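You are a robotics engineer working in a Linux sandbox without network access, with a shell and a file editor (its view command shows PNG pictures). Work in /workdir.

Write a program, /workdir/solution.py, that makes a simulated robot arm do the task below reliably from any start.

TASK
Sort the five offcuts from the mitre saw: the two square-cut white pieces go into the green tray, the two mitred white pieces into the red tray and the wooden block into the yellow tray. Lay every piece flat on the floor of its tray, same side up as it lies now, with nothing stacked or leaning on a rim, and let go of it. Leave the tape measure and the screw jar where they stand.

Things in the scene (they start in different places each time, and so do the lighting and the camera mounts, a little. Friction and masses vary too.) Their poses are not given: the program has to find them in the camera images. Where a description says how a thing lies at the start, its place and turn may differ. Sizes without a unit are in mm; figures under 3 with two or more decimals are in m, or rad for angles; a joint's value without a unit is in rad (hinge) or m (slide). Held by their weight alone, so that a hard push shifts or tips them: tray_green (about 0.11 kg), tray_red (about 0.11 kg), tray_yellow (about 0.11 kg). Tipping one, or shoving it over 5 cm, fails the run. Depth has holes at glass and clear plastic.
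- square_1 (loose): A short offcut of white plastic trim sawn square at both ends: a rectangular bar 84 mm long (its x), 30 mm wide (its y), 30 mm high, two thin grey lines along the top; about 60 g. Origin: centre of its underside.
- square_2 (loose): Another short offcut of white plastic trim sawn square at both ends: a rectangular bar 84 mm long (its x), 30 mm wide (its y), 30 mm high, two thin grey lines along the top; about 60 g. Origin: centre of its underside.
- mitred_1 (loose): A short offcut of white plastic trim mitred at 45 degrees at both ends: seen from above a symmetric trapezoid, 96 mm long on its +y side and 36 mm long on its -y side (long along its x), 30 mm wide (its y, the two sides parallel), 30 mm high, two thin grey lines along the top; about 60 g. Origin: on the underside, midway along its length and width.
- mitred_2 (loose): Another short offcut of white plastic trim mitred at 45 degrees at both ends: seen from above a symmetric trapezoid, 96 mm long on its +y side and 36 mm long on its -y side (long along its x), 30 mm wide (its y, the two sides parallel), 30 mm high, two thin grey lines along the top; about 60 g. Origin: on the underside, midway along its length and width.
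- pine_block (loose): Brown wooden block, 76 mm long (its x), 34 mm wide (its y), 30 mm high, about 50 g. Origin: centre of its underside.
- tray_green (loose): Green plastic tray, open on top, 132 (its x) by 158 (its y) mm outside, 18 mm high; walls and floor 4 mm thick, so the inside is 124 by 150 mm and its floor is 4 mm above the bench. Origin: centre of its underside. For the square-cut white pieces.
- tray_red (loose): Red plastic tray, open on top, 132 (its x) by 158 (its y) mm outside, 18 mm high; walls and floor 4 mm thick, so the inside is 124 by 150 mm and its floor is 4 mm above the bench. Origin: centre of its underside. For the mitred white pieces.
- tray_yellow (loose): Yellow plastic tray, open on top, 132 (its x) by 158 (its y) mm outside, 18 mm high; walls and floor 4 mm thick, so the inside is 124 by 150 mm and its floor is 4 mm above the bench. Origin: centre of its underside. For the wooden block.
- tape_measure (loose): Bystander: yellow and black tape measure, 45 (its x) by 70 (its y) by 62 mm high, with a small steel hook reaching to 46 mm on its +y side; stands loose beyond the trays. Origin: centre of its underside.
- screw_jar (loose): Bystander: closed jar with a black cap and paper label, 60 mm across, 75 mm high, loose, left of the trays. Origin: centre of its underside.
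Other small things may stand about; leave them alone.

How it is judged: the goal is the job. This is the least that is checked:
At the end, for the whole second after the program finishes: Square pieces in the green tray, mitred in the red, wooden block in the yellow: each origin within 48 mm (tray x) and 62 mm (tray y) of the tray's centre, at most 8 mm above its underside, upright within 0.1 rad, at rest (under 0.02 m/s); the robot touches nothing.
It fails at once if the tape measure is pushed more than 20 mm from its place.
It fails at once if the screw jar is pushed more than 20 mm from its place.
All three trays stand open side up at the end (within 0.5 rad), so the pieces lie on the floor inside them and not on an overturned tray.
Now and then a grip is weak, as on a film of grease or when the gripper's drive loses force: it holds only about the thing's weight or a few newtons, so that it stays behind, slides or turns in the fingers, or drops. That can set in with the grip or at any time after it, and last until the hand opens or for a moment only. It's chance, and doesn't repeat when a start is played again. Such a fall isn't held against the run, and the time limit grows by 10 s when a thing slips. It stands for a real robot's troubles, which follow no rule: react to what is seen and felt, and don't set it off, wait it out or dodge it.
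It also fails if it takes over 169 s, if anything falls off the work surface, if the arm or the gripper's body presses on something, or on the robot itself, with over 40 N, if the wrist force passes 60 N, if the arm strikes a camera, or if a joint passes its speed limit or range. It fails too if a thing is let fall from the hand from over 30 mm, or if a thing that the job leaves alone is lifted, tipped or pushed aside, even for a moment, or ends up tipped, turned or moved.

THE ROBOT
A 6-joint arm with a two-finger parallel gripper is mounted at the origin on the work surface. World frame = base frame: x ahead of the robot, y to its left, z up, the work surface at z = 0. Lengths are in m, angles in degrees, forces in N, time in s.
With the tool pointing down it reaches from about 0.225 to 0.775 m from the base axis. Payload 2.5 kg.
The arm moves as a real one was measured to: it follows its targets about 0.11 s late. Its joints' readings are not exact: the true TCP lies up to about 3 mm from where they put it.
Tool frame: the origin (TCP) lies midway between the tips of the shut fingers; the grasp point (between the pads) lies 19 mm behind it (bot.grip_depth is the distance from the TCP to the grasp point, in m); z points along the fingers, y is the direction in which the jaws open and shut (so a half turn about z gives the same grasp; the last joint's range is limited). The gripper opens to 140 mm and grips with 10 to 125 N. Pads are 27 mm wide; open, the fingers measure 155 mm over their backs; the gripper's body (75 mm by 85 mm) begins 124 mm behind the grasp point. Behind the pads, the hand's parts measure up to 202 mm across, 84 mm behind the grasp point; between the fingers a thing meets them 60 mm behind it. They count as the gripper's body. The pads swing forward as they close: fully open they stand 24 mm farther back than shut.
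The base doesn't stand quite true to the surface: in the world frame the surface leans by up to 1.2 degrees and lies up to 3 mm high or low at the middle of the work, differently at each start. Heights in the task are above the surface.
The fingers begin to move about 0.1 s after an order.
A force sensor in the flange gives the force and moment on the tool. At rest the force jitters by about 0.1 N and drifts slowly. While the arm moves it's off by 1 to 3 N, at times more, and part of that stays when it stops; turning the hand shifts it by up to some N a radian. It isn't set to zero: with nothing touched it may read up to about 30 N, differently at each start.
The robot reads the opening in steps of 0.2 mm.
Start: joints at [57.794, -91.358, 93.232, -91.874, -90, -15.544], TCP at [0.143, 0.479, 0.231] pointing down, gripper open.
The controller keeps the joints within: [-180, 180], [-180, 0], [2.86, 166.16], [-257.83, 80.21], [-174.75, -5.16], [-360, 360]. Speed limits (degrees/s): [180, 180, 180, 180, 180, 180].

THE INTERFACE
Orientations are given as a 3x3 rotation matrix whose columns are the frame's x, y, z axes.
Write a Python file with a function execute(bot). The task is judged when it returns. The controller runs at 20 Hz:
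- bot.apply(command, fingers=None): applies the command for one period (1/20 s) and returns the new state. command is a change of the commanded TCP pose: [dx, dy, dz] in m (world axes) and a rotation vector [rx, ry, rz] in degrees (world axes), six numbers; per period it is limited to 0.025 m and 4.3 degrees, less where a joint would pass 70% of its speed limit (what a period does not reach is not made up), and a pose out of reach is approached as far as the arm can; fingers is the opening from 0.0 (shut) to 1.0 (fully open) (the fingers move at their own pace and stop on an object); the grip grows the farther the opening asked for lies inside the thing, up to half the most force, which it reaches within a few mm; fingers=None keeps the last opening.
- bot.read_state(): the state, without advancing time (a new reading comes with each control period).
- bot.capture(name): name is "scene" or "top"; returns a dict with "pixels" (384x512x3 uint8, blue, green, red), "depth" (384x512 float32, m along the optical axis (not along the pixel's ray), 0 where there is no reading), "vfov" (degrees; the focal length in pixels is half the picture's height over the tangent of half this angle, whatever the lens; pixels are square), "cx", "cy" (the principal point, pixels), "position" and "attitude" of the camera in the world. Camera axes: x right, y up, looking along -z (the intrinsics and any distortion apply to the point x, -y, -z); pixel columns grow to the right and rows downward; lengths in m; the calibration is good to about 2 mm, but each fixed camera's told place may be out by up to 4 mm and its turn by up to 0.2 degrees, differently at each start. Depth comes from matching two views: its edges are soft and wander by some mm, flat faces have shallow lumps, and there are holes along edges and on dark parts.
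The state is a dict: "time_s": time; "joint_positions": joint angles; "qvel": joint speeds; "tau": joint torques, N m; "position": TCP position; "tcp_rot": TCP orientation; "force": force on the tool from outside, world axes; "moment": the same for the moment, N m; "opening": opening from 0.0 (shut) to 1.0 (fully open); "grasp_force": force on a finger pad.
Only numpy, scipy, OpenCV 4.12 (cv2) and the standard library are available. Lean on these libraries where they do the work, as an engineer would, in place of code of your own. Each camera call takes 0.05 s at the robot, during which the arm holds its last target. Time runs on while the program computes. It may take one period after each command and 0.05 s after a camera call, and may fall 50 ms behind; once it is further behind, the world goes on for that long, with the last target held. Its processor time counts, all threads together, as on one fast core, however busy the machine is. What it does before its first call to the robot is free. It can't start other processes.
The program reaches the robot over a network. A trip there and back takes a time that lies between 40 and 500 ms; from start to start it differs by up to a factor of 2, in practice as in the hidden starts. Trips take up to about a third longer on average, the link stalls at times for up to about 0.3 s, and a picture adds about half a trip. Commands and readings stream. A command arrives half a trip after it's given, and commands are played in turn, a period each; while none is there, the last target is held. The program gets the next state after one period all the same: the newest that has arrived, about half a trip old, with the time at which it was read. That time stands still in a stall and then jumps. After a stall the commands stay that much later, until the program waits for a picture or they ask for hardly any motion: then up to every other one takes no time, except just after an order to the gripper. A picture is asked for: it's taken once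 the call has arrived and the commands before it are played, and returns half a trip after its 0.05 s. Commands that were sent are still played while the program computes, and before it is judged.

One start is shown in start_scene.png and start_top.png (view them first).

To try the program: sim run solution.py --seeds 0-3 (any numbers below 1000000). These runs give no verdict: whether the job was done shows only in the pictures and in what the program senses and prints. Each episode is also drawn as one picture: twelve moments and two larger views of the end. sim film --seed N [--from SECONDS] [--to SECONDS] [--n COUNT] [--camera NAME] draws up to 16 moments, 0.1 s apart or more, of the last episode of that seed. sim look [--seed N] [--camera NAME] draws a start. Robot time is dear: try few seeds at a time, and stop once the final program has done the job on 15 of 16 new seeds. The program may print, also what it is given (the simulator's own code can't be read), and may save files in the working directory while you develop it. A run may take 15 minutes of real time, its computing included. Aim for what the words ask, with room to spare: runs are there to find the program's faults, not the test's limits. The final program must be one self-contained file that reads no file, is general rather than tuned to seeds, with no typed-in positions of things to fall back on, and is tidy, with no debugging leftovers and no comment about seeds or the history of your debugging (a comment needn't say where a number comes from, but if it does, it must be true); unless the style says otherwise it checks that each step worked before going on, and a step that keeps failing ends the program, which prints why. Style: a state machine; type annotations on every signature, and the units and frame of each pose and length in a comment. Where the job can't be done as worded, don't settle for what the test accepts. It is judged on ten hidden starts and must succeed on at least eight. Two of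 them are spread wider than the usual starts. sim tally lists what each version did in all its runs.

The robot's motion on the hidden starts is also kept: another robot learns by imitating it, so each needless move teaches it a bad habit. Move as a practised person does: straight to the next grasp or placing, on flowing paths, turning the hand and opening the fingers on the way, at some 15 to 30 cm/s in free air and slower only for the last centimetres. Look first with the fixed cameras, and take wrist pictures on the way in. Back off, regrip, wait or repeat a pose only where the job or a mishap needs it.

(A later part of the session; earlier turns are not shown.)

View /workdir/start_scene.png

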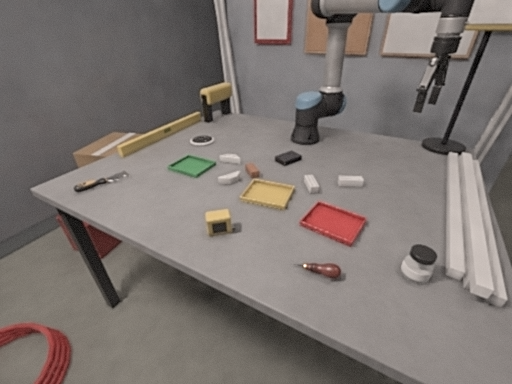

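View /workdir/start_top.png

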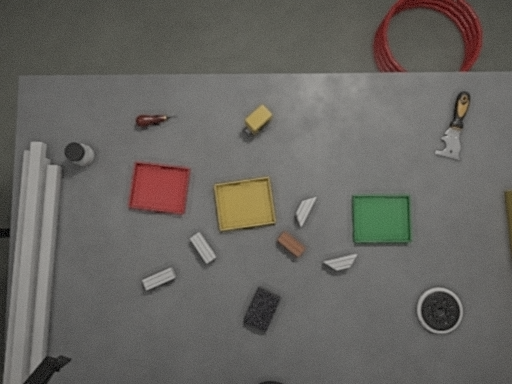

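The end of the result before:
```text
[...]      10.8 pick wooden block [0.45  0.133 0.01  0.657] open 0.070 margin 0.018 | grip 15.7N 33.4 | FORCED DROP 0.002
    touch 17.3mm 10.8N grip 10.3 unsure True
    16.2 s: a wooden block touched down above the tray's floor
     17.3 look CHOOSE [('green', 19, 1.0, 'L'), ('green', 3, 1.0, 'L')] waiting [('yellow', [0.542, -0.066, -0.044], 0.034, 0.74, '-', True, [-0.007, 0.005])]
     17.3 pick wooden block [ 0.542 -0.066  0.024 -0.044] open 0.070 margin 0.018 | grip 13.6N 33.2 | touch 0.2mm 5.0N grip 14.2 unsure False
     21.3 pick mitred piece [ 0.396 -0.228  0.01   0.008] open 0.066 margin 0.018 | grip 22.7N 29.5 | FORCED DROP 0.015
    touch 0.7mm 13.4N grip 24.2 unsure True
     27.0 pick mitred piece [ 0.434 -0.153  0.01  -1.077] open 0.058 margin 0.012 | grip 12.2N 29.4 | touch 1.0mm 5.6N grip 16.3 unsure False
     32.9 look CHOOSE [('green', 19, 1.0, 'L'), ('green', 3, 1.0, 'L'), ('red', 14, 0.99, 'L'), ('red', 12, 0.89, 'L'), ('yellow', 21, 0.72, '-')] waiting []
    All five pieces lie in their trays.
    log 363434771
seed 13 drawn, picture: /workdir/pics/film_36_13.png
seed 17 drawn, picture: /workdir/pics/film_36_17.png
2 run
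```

```bash
cd /workdir; md5sum solution.py; sim run solution.py --seeds 1000-1007 | cut -c1-200
```

```text
a2b0bf4bebae1f4711c97d02b97cdf81  solution.py
seed 1000: ran (30.35 s, 0.37 s of it while the program computed)
  peaks (forces smoothed over 0.04 s; joint_speed as a share of its limit): {'wrist_N': 16.09, 'joint_speed': 0.53}
  printed:
    All five pieces lie in their trays.
seed 1001: ran (33.55 s, 0.33 s of it while the program computed)
  peaks (forces smoothed over 0.04 s; joint_speed as a share of its limit): {'wrist_N': 24.5, 'joint_speed': 0.47}
  printed:
    All five pieces lie in their trays.
seed 1002: ran (28.37 s, 0.36 s of it while the program computed)
  peaks (forces smoothed over 0.04 s; joint_speed as a share of its limit): {'wrist_N': 13.85, 'joint_speed': 0.51}
  printed:
    All five pieces lie in their trays.
seed 1003: ran (29.43 s, 0.35 s of it while the program computed)
  peaks (forces smoothed over 0.04 s; joint_speed as a share of its limit): {'wrist_N': 14.37, 'joint_speed': 0.53}
  printed:
    All five pieces lie in their trays.
seed 1004: ran (29.22 s, 0.31 s of it while the program computed)
  peaks (forces smoothed over 0.04 s; joint_speed as a share of its limit): {'wrist_N': 18.81, 'joint_speed': 0.45}
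  printed:
    All five pieces lie in their trays.
seed 1005: ran (37.2 s, 0.62 s of it while the program computed)
  peaks (forces smoothed over 0.04 s; joint_speed as a share of its limit): {'wrist_N': 14.32, 'joint_speed': 0.4}
  printed:
    13.6 s: a square piece slipped out of the fingers
    28.3 s: a mitred piece slipped out of the fingers
    All five pieces lie in their trays.
seed 1006: ran (37.68 s, 0.59 s of it while the program computed)
  peaks (forces smoothed over 0.04 s; joint_speed as a share of its limit): {'wrist_N': 20.48, 'joint_speed': 0.45}
  printed:
    18.9 s: a square piece slipped out of the fingers
    28.4 s: a square piece slipped out of the fingers
    All five pieces lie in their trays.
seed 1007: ran (31.22 s, 0.31 s of it while the program computed)
  peaks (forces smoothed over 0.04 s; joint_speed as a share of its limit): {'wrist_N': 29.16, 'joint_speed': 0.53}
  printed:
    All five pieces lie in their trays.
seed 1000 drawn, picture: /workdir/pics/film_44_1000.png
seed 1001 drawn, picture: /workdir/pics/film_44_1001.png
seed 1002 drawn, picture: /workdir/pics/film_44_1002.png
seed 1003 drawn, picture: /workdir/pics/film_44_1003.png
seed 1004 drawn, picture: /workdir/pics/film_44_1004.png
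seed 1005 drawn, picture: /workdir/pics/film_44_1005.png
seed 1006 drawn, picture: /workdir/pics/film_44_1006.png
seed 1007 drawn, picture: /workdir/pics/film_44_1007.png
8 run
```

```bash
cd /workdir; sim run solution.py --seeds 1008-1015 | cut -c1-200; python3 - <<'E'
import cv2,glob,numpy as np
for n,r in(('m.png',range(1000,1008)),('m2.png',range(1008,1016))):
    ims=[]
    for s in r:
        im=cv2.imread(sorted(glob.glob(f'pics/film_*_{s}.png'))[-1])
        a=cv2.resize(im[760:1010,80:520],None,fx=1.5,fy=1.5,interpolation=cv2.INTER_CUBIC)
        cv2.putText(a,str(s),(5,20),0,.7,(0,255,255),2);ims.append(a)
    ims.append(np.zeros_like(a))
    cv2.imwrite(n,np.vstack([np.hstack(ims[i:i+3]) for i in(0,3,6)]))
E
```

View /workdir/m.png

View /workdir/m2.png

```text
seed 1008: ran (33.54 s, 0.33 s of it while the program computed)
  peaks (forces smoothed over 0.04 s; joint_speed as a share of its limit): {'wrist_N': 22.51, 'joint_speed': 0.53}
  printed:
    All five pieces lie in their trays.
seed 1009: ran (31.36 s, 0.3 s of it while the program computed)
  peaks (forces smoothed over 0.04 s; joint_speed as a share of its limit): {'wrist_N': 19.41, 'joint_speed': 0.41}
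  printed:
    All five pieces lie in their trays.
seed 1010: ran (33.37 s, 0.33 s of it while the program computed)
  peaks (forces smoothed over 0.04 s; joint_speed as a share of its limit): {'wrist_N': 22.29, 'joint_speed': 0.47}
  printed:
    All five pieces lie in their trays.
seed 1011: ran (34.03 s, 0.34 s of it while the program computed)
  peaks (forces smoothed over 0.04 s; joint_speed as a share of its limit): {'wrist_N': 28.93, 'joint_speed': 0.39}
  printed:
    All five pieces lie in their trays.
seed 1012: ran (33.24 s, 0.33 s of it while the program computed)
  peaks (forces smoothed over 0.04 s; joint_speed as a share of its limit): {'wrist_N': 18.78, 'joint_speed': 0.33}
  printed:
    All five pieces lie in their trays.
seed 1013: ran (34.86 s, 0.47 s of it while the program computed)
  peaks (forces smoothed over 0.04 s; joint_speed as a share of its limit): {'wrist_N': 32.9, 'joint_speed': 0.44}
  printed:
    9.2 s: a wooden block slipped out of the fingers
    All five pieces lie in their trays.
seed 1014: ran (31.12 s, 0.33 s of it while the program computed)
  peaks (forces smoothed over 0.04 s; joint_speed as a share of its limit): {'wrist_N': 18.52, 'joint_speed': 0.58}
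  printed:
    All five pieces lie in their trays.
seed 1015: ran (31.27 s, 0.52 s of it while the program computed)
  peaks (forces smoothed over 0.04 s; joint_speed as a share of its limit): {'wrist_N': 24.87, 'joint_speed': 0.43}
  printed:
    8.4 s: a mitred piece slipped out of the fingers
    All five pieces lie in their trays.
seed 1008 drawn, picture: /workdir/pics/film_52_1008.png
seed 1009 drawn, picture: /workdir/pics/film_52_1009.png
seed 1010 drawn, picture: /workdir/pics/film_52_1010.png
seed 1011 drawn, picture: /workdir/pics/film_52_1011.png
seed 1012 drawn, picture: /workdir/pics/film_52_1012.png
seed 1013 drawn, picture: /workdir/pics/film_52_1013.png
seed 1014 drawn, picture: /workdir/pics/film_52_1014.png
seed 1015 drawn, picture: /workdir/pics/film_52_1015.png
8 run
```

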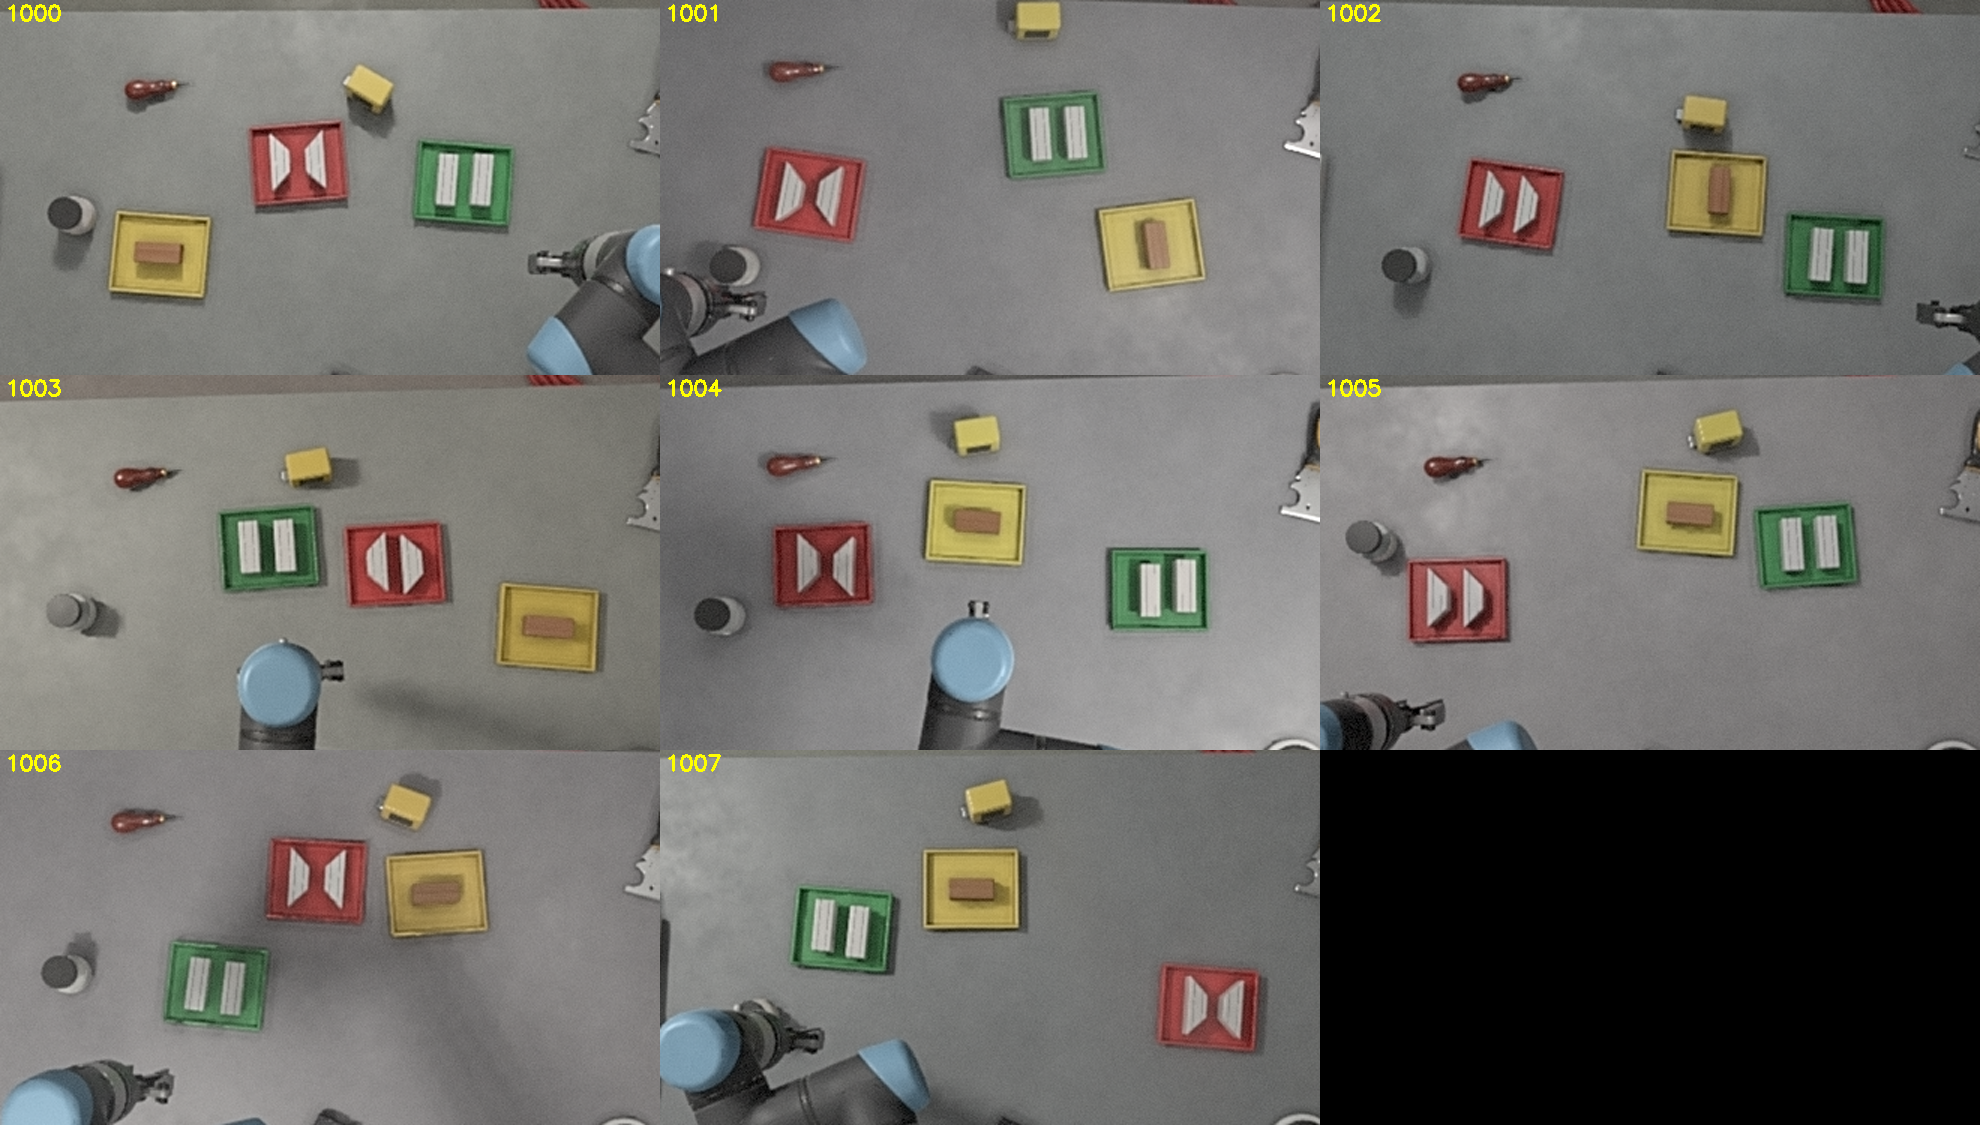

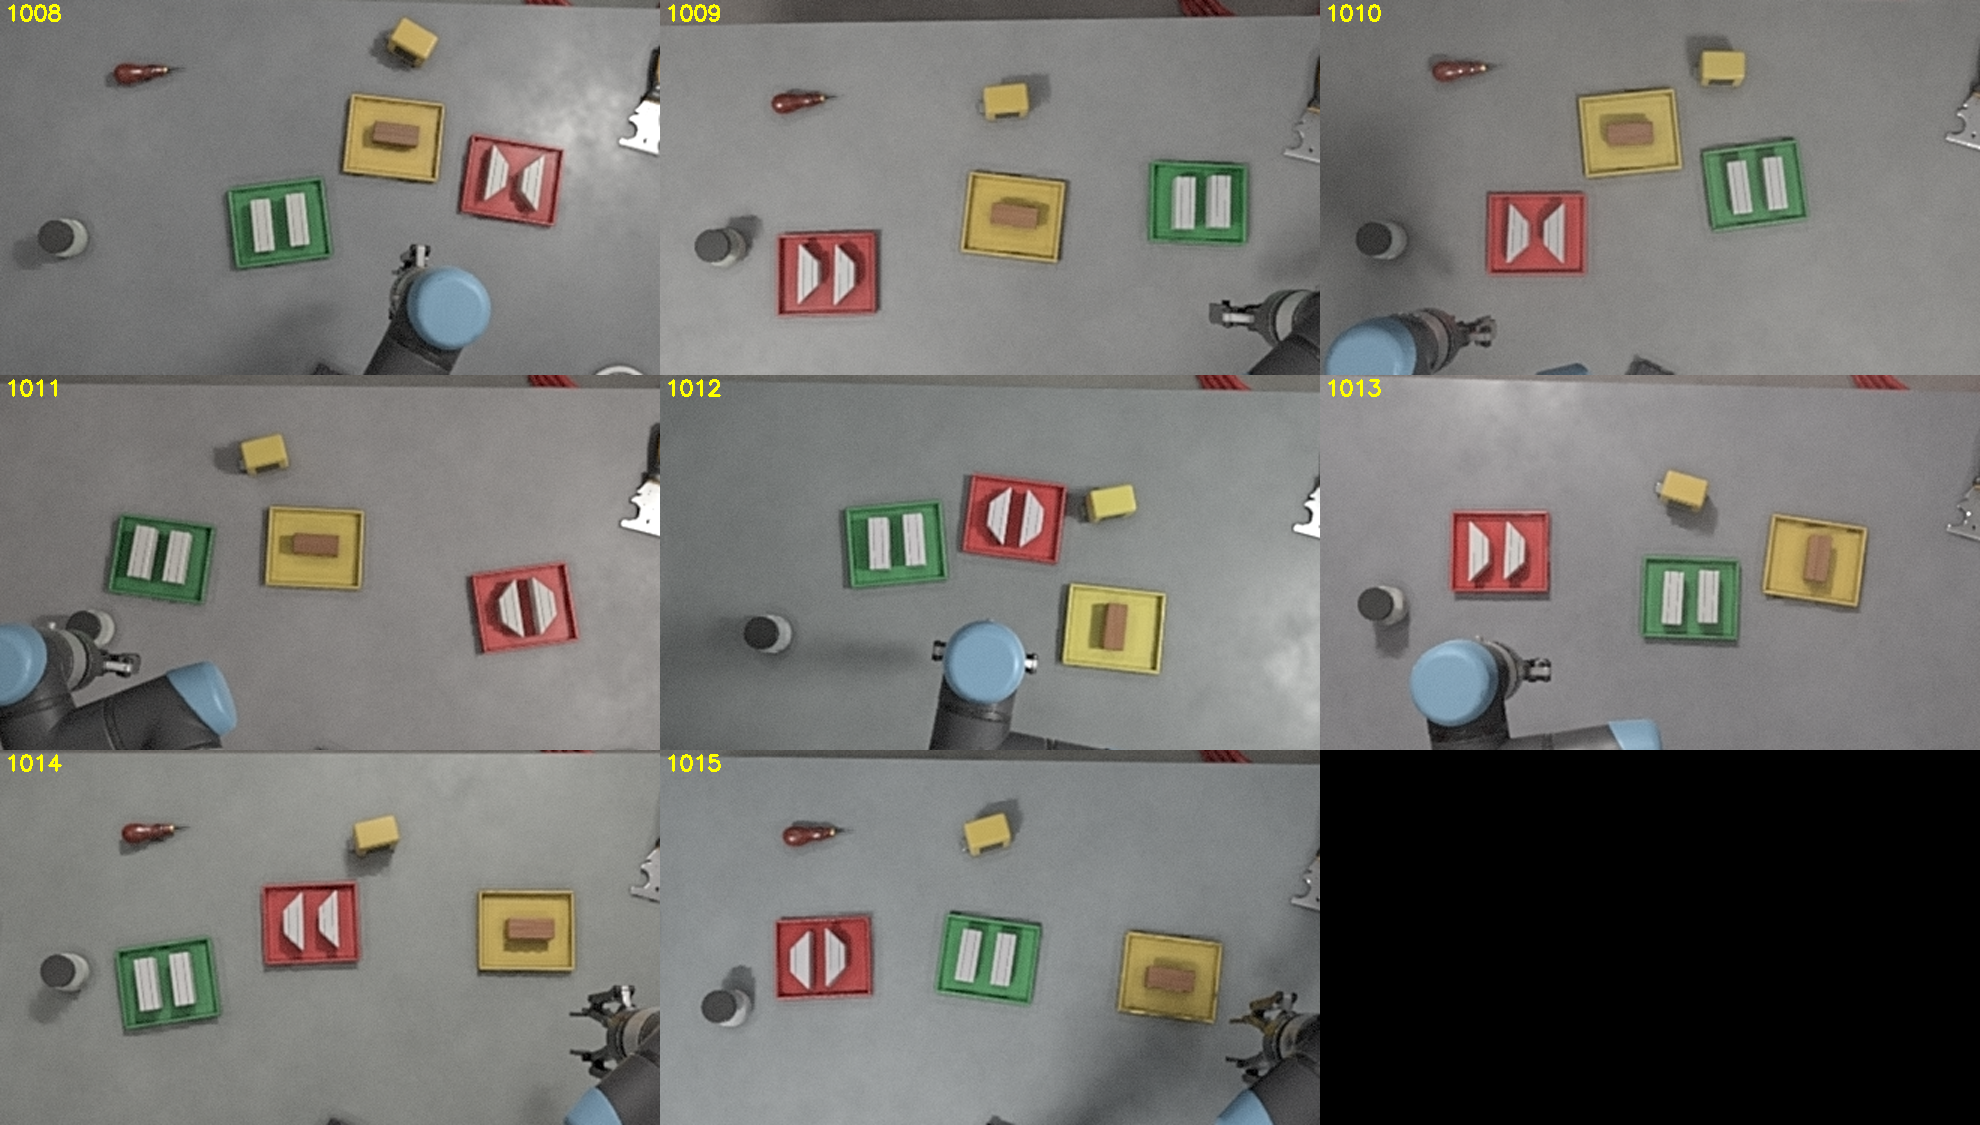

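```bash
cd /workdir; python3 - <<'E'
import cv2,glob,numpy as np
ims=[]
for s in range(1000,1016):
    im=cv2.imread(sorted(glob.glob(f'pics/film_*_{s}.png'))[-1])
    a,b=[cv2.cvtColor(x,cv2.COLOR_BGR2GRAY) for x in(im[0:225,0:300],im[450:675,900:1200])]
    ims.append(cv2.resize(np.dstack([b,b,a])[60:200,30:290],None,fx=1.9,fy=1.9,interpolation=cv2.INTER_CUBIC))
cv2.imwrite('m.png',np.vstack([np.hstack(ims[i:i+4]) for i in range(0,16,4)]))
E
sim tally | tail -25; md5sum solution.py; grep -nE "open\(|pickle|seed|debug" solution.py; wc -l solution.py
```

View /workdir/m.png

```text
version 1, grab.py: 2 runs, on seeds 0-1; peak wrist force 0 N, highest fall 0 mm, largest shift of a thing to be left alone 0 mm
version 2, grab.py: 10 runs, on seeds 2-11; peak wrist force 0 N, highest fall 0 mm, largest shift of a thing to be left alone 0 mm
version 3, exp1.py: 1 runs, on seeds 2; peak wrist force 29 N, highest fall 0 mm, largest shift of a thing to be left alone 0 mm
version 4, dev.py: 4 runs, on seeds 0-3; peak wrist force 34 N, highest fall 0 mm, largest shift of a thing to be left alone 0 mm
version 5, devdrop.py: 4 runs, on seeds 4-7; peak wrist force 39 N, highest fall 0 mm, largest shift of a thing to be left alone 0 mm
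version 6, devdrop.py: 3 runs, on seeds 8-10; peak wrist force 38 N, highest fall 46 mm, largest shift of a thing to be left alone 0 mm
version 7, devdrop.py: 3 runs, on seeds 8-10; peak wrist force 26 N, highest fall 29 mm, largest shift of a thing to be left alone 0 mm
version 8, devdrop.py: 4 runs, on seeds 12-15; peak wrist force 30 N, highest fall 37 mm, largest shift of a thing to be left alone 0 mm
version 9, dev.py: 1 runs, on seeds 11; peak wrist force 19 N, highest fall 0 mm, largest shift of a thing to be left alone 0 mm
version 10, devdrop.py: 2 runs, on seeds 13,16; peak wrist force 62 N, highest fall 37 mm, largest shift of a thing to be left alone 0 mm
version 11, devdrop.py: 2 runs, on seeds 13,17; peak wrist force 45 N, highest fall 26 mm, largest shift of a thing to be left alone 0 mm
version 12, solution.py as it stands: 16 runs, on seeds 1000-1015; peak wrist force 33 N, highest fall 23 mm, largest shift of a thing to be left alone 0 mm
a2b0bf4bebae1f4711c97d02b97cdf81  solution.py
1009 solution.py
```

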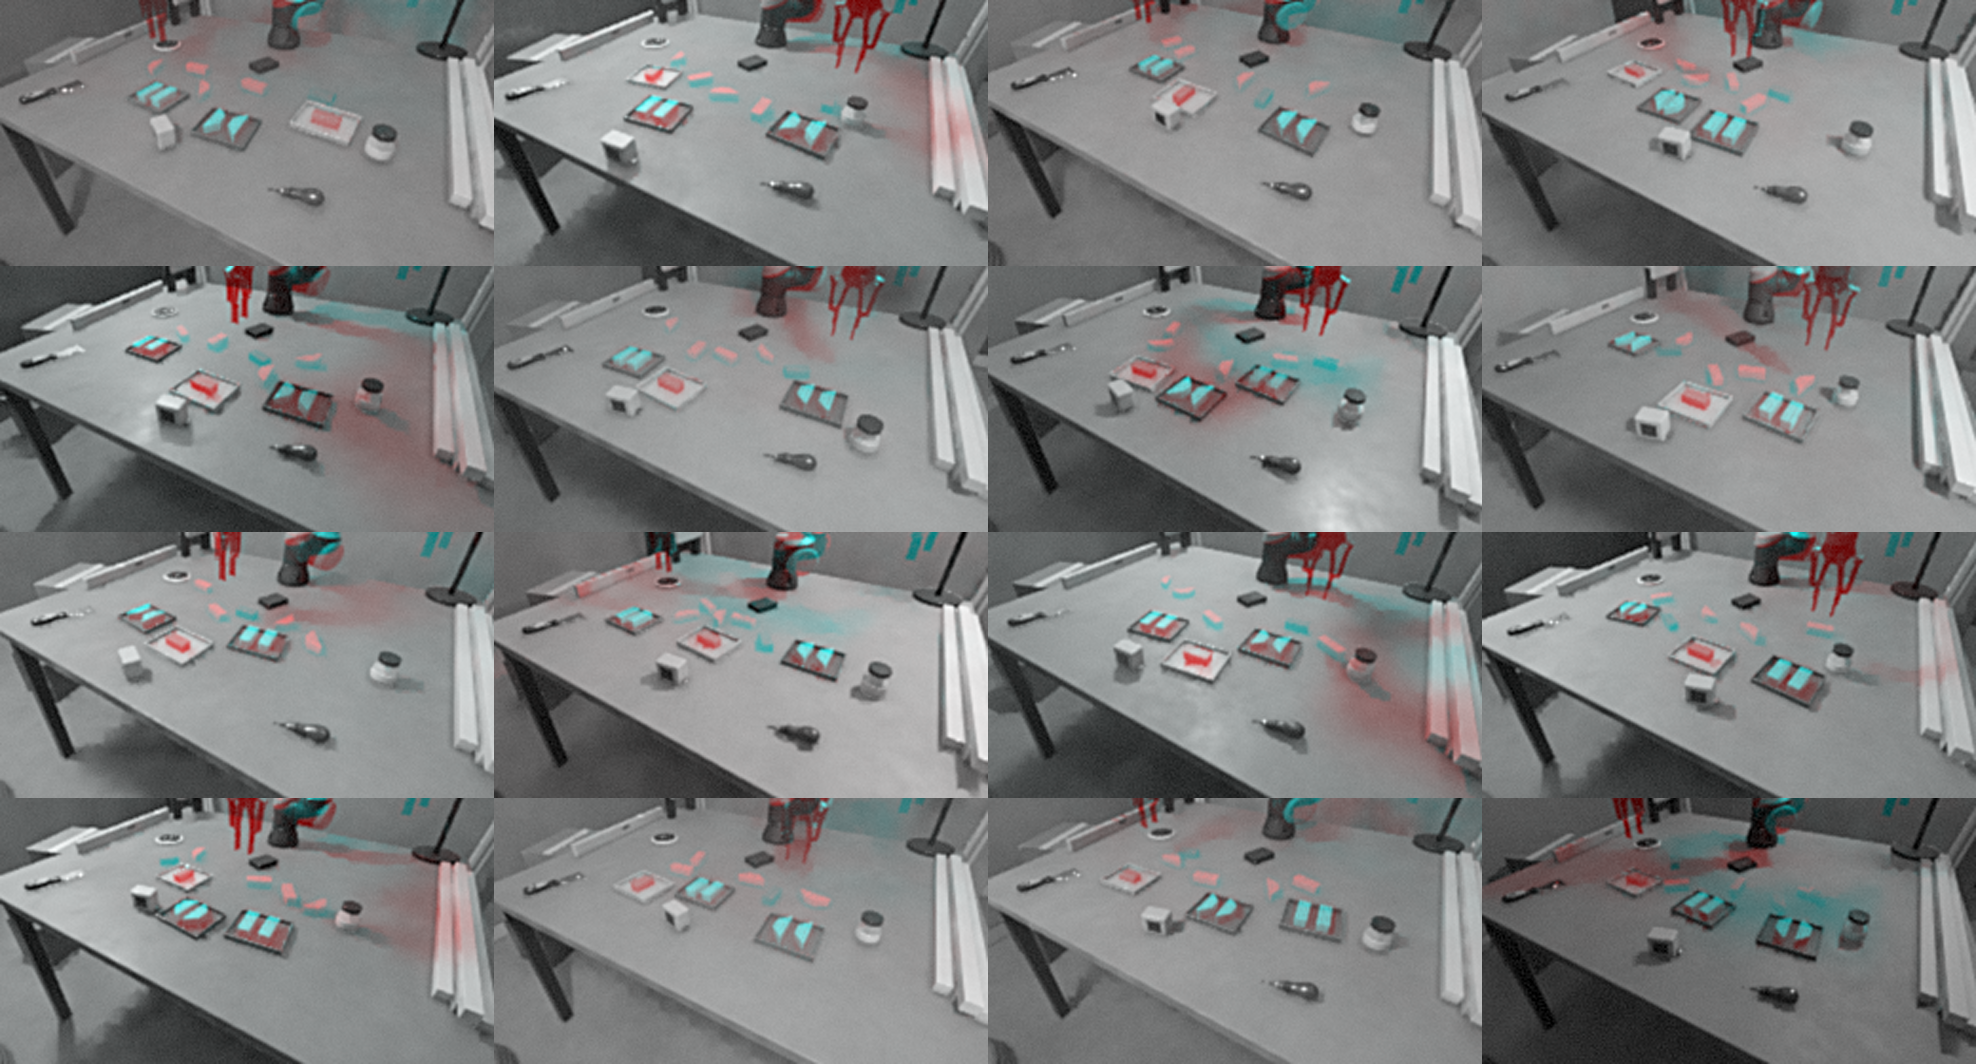

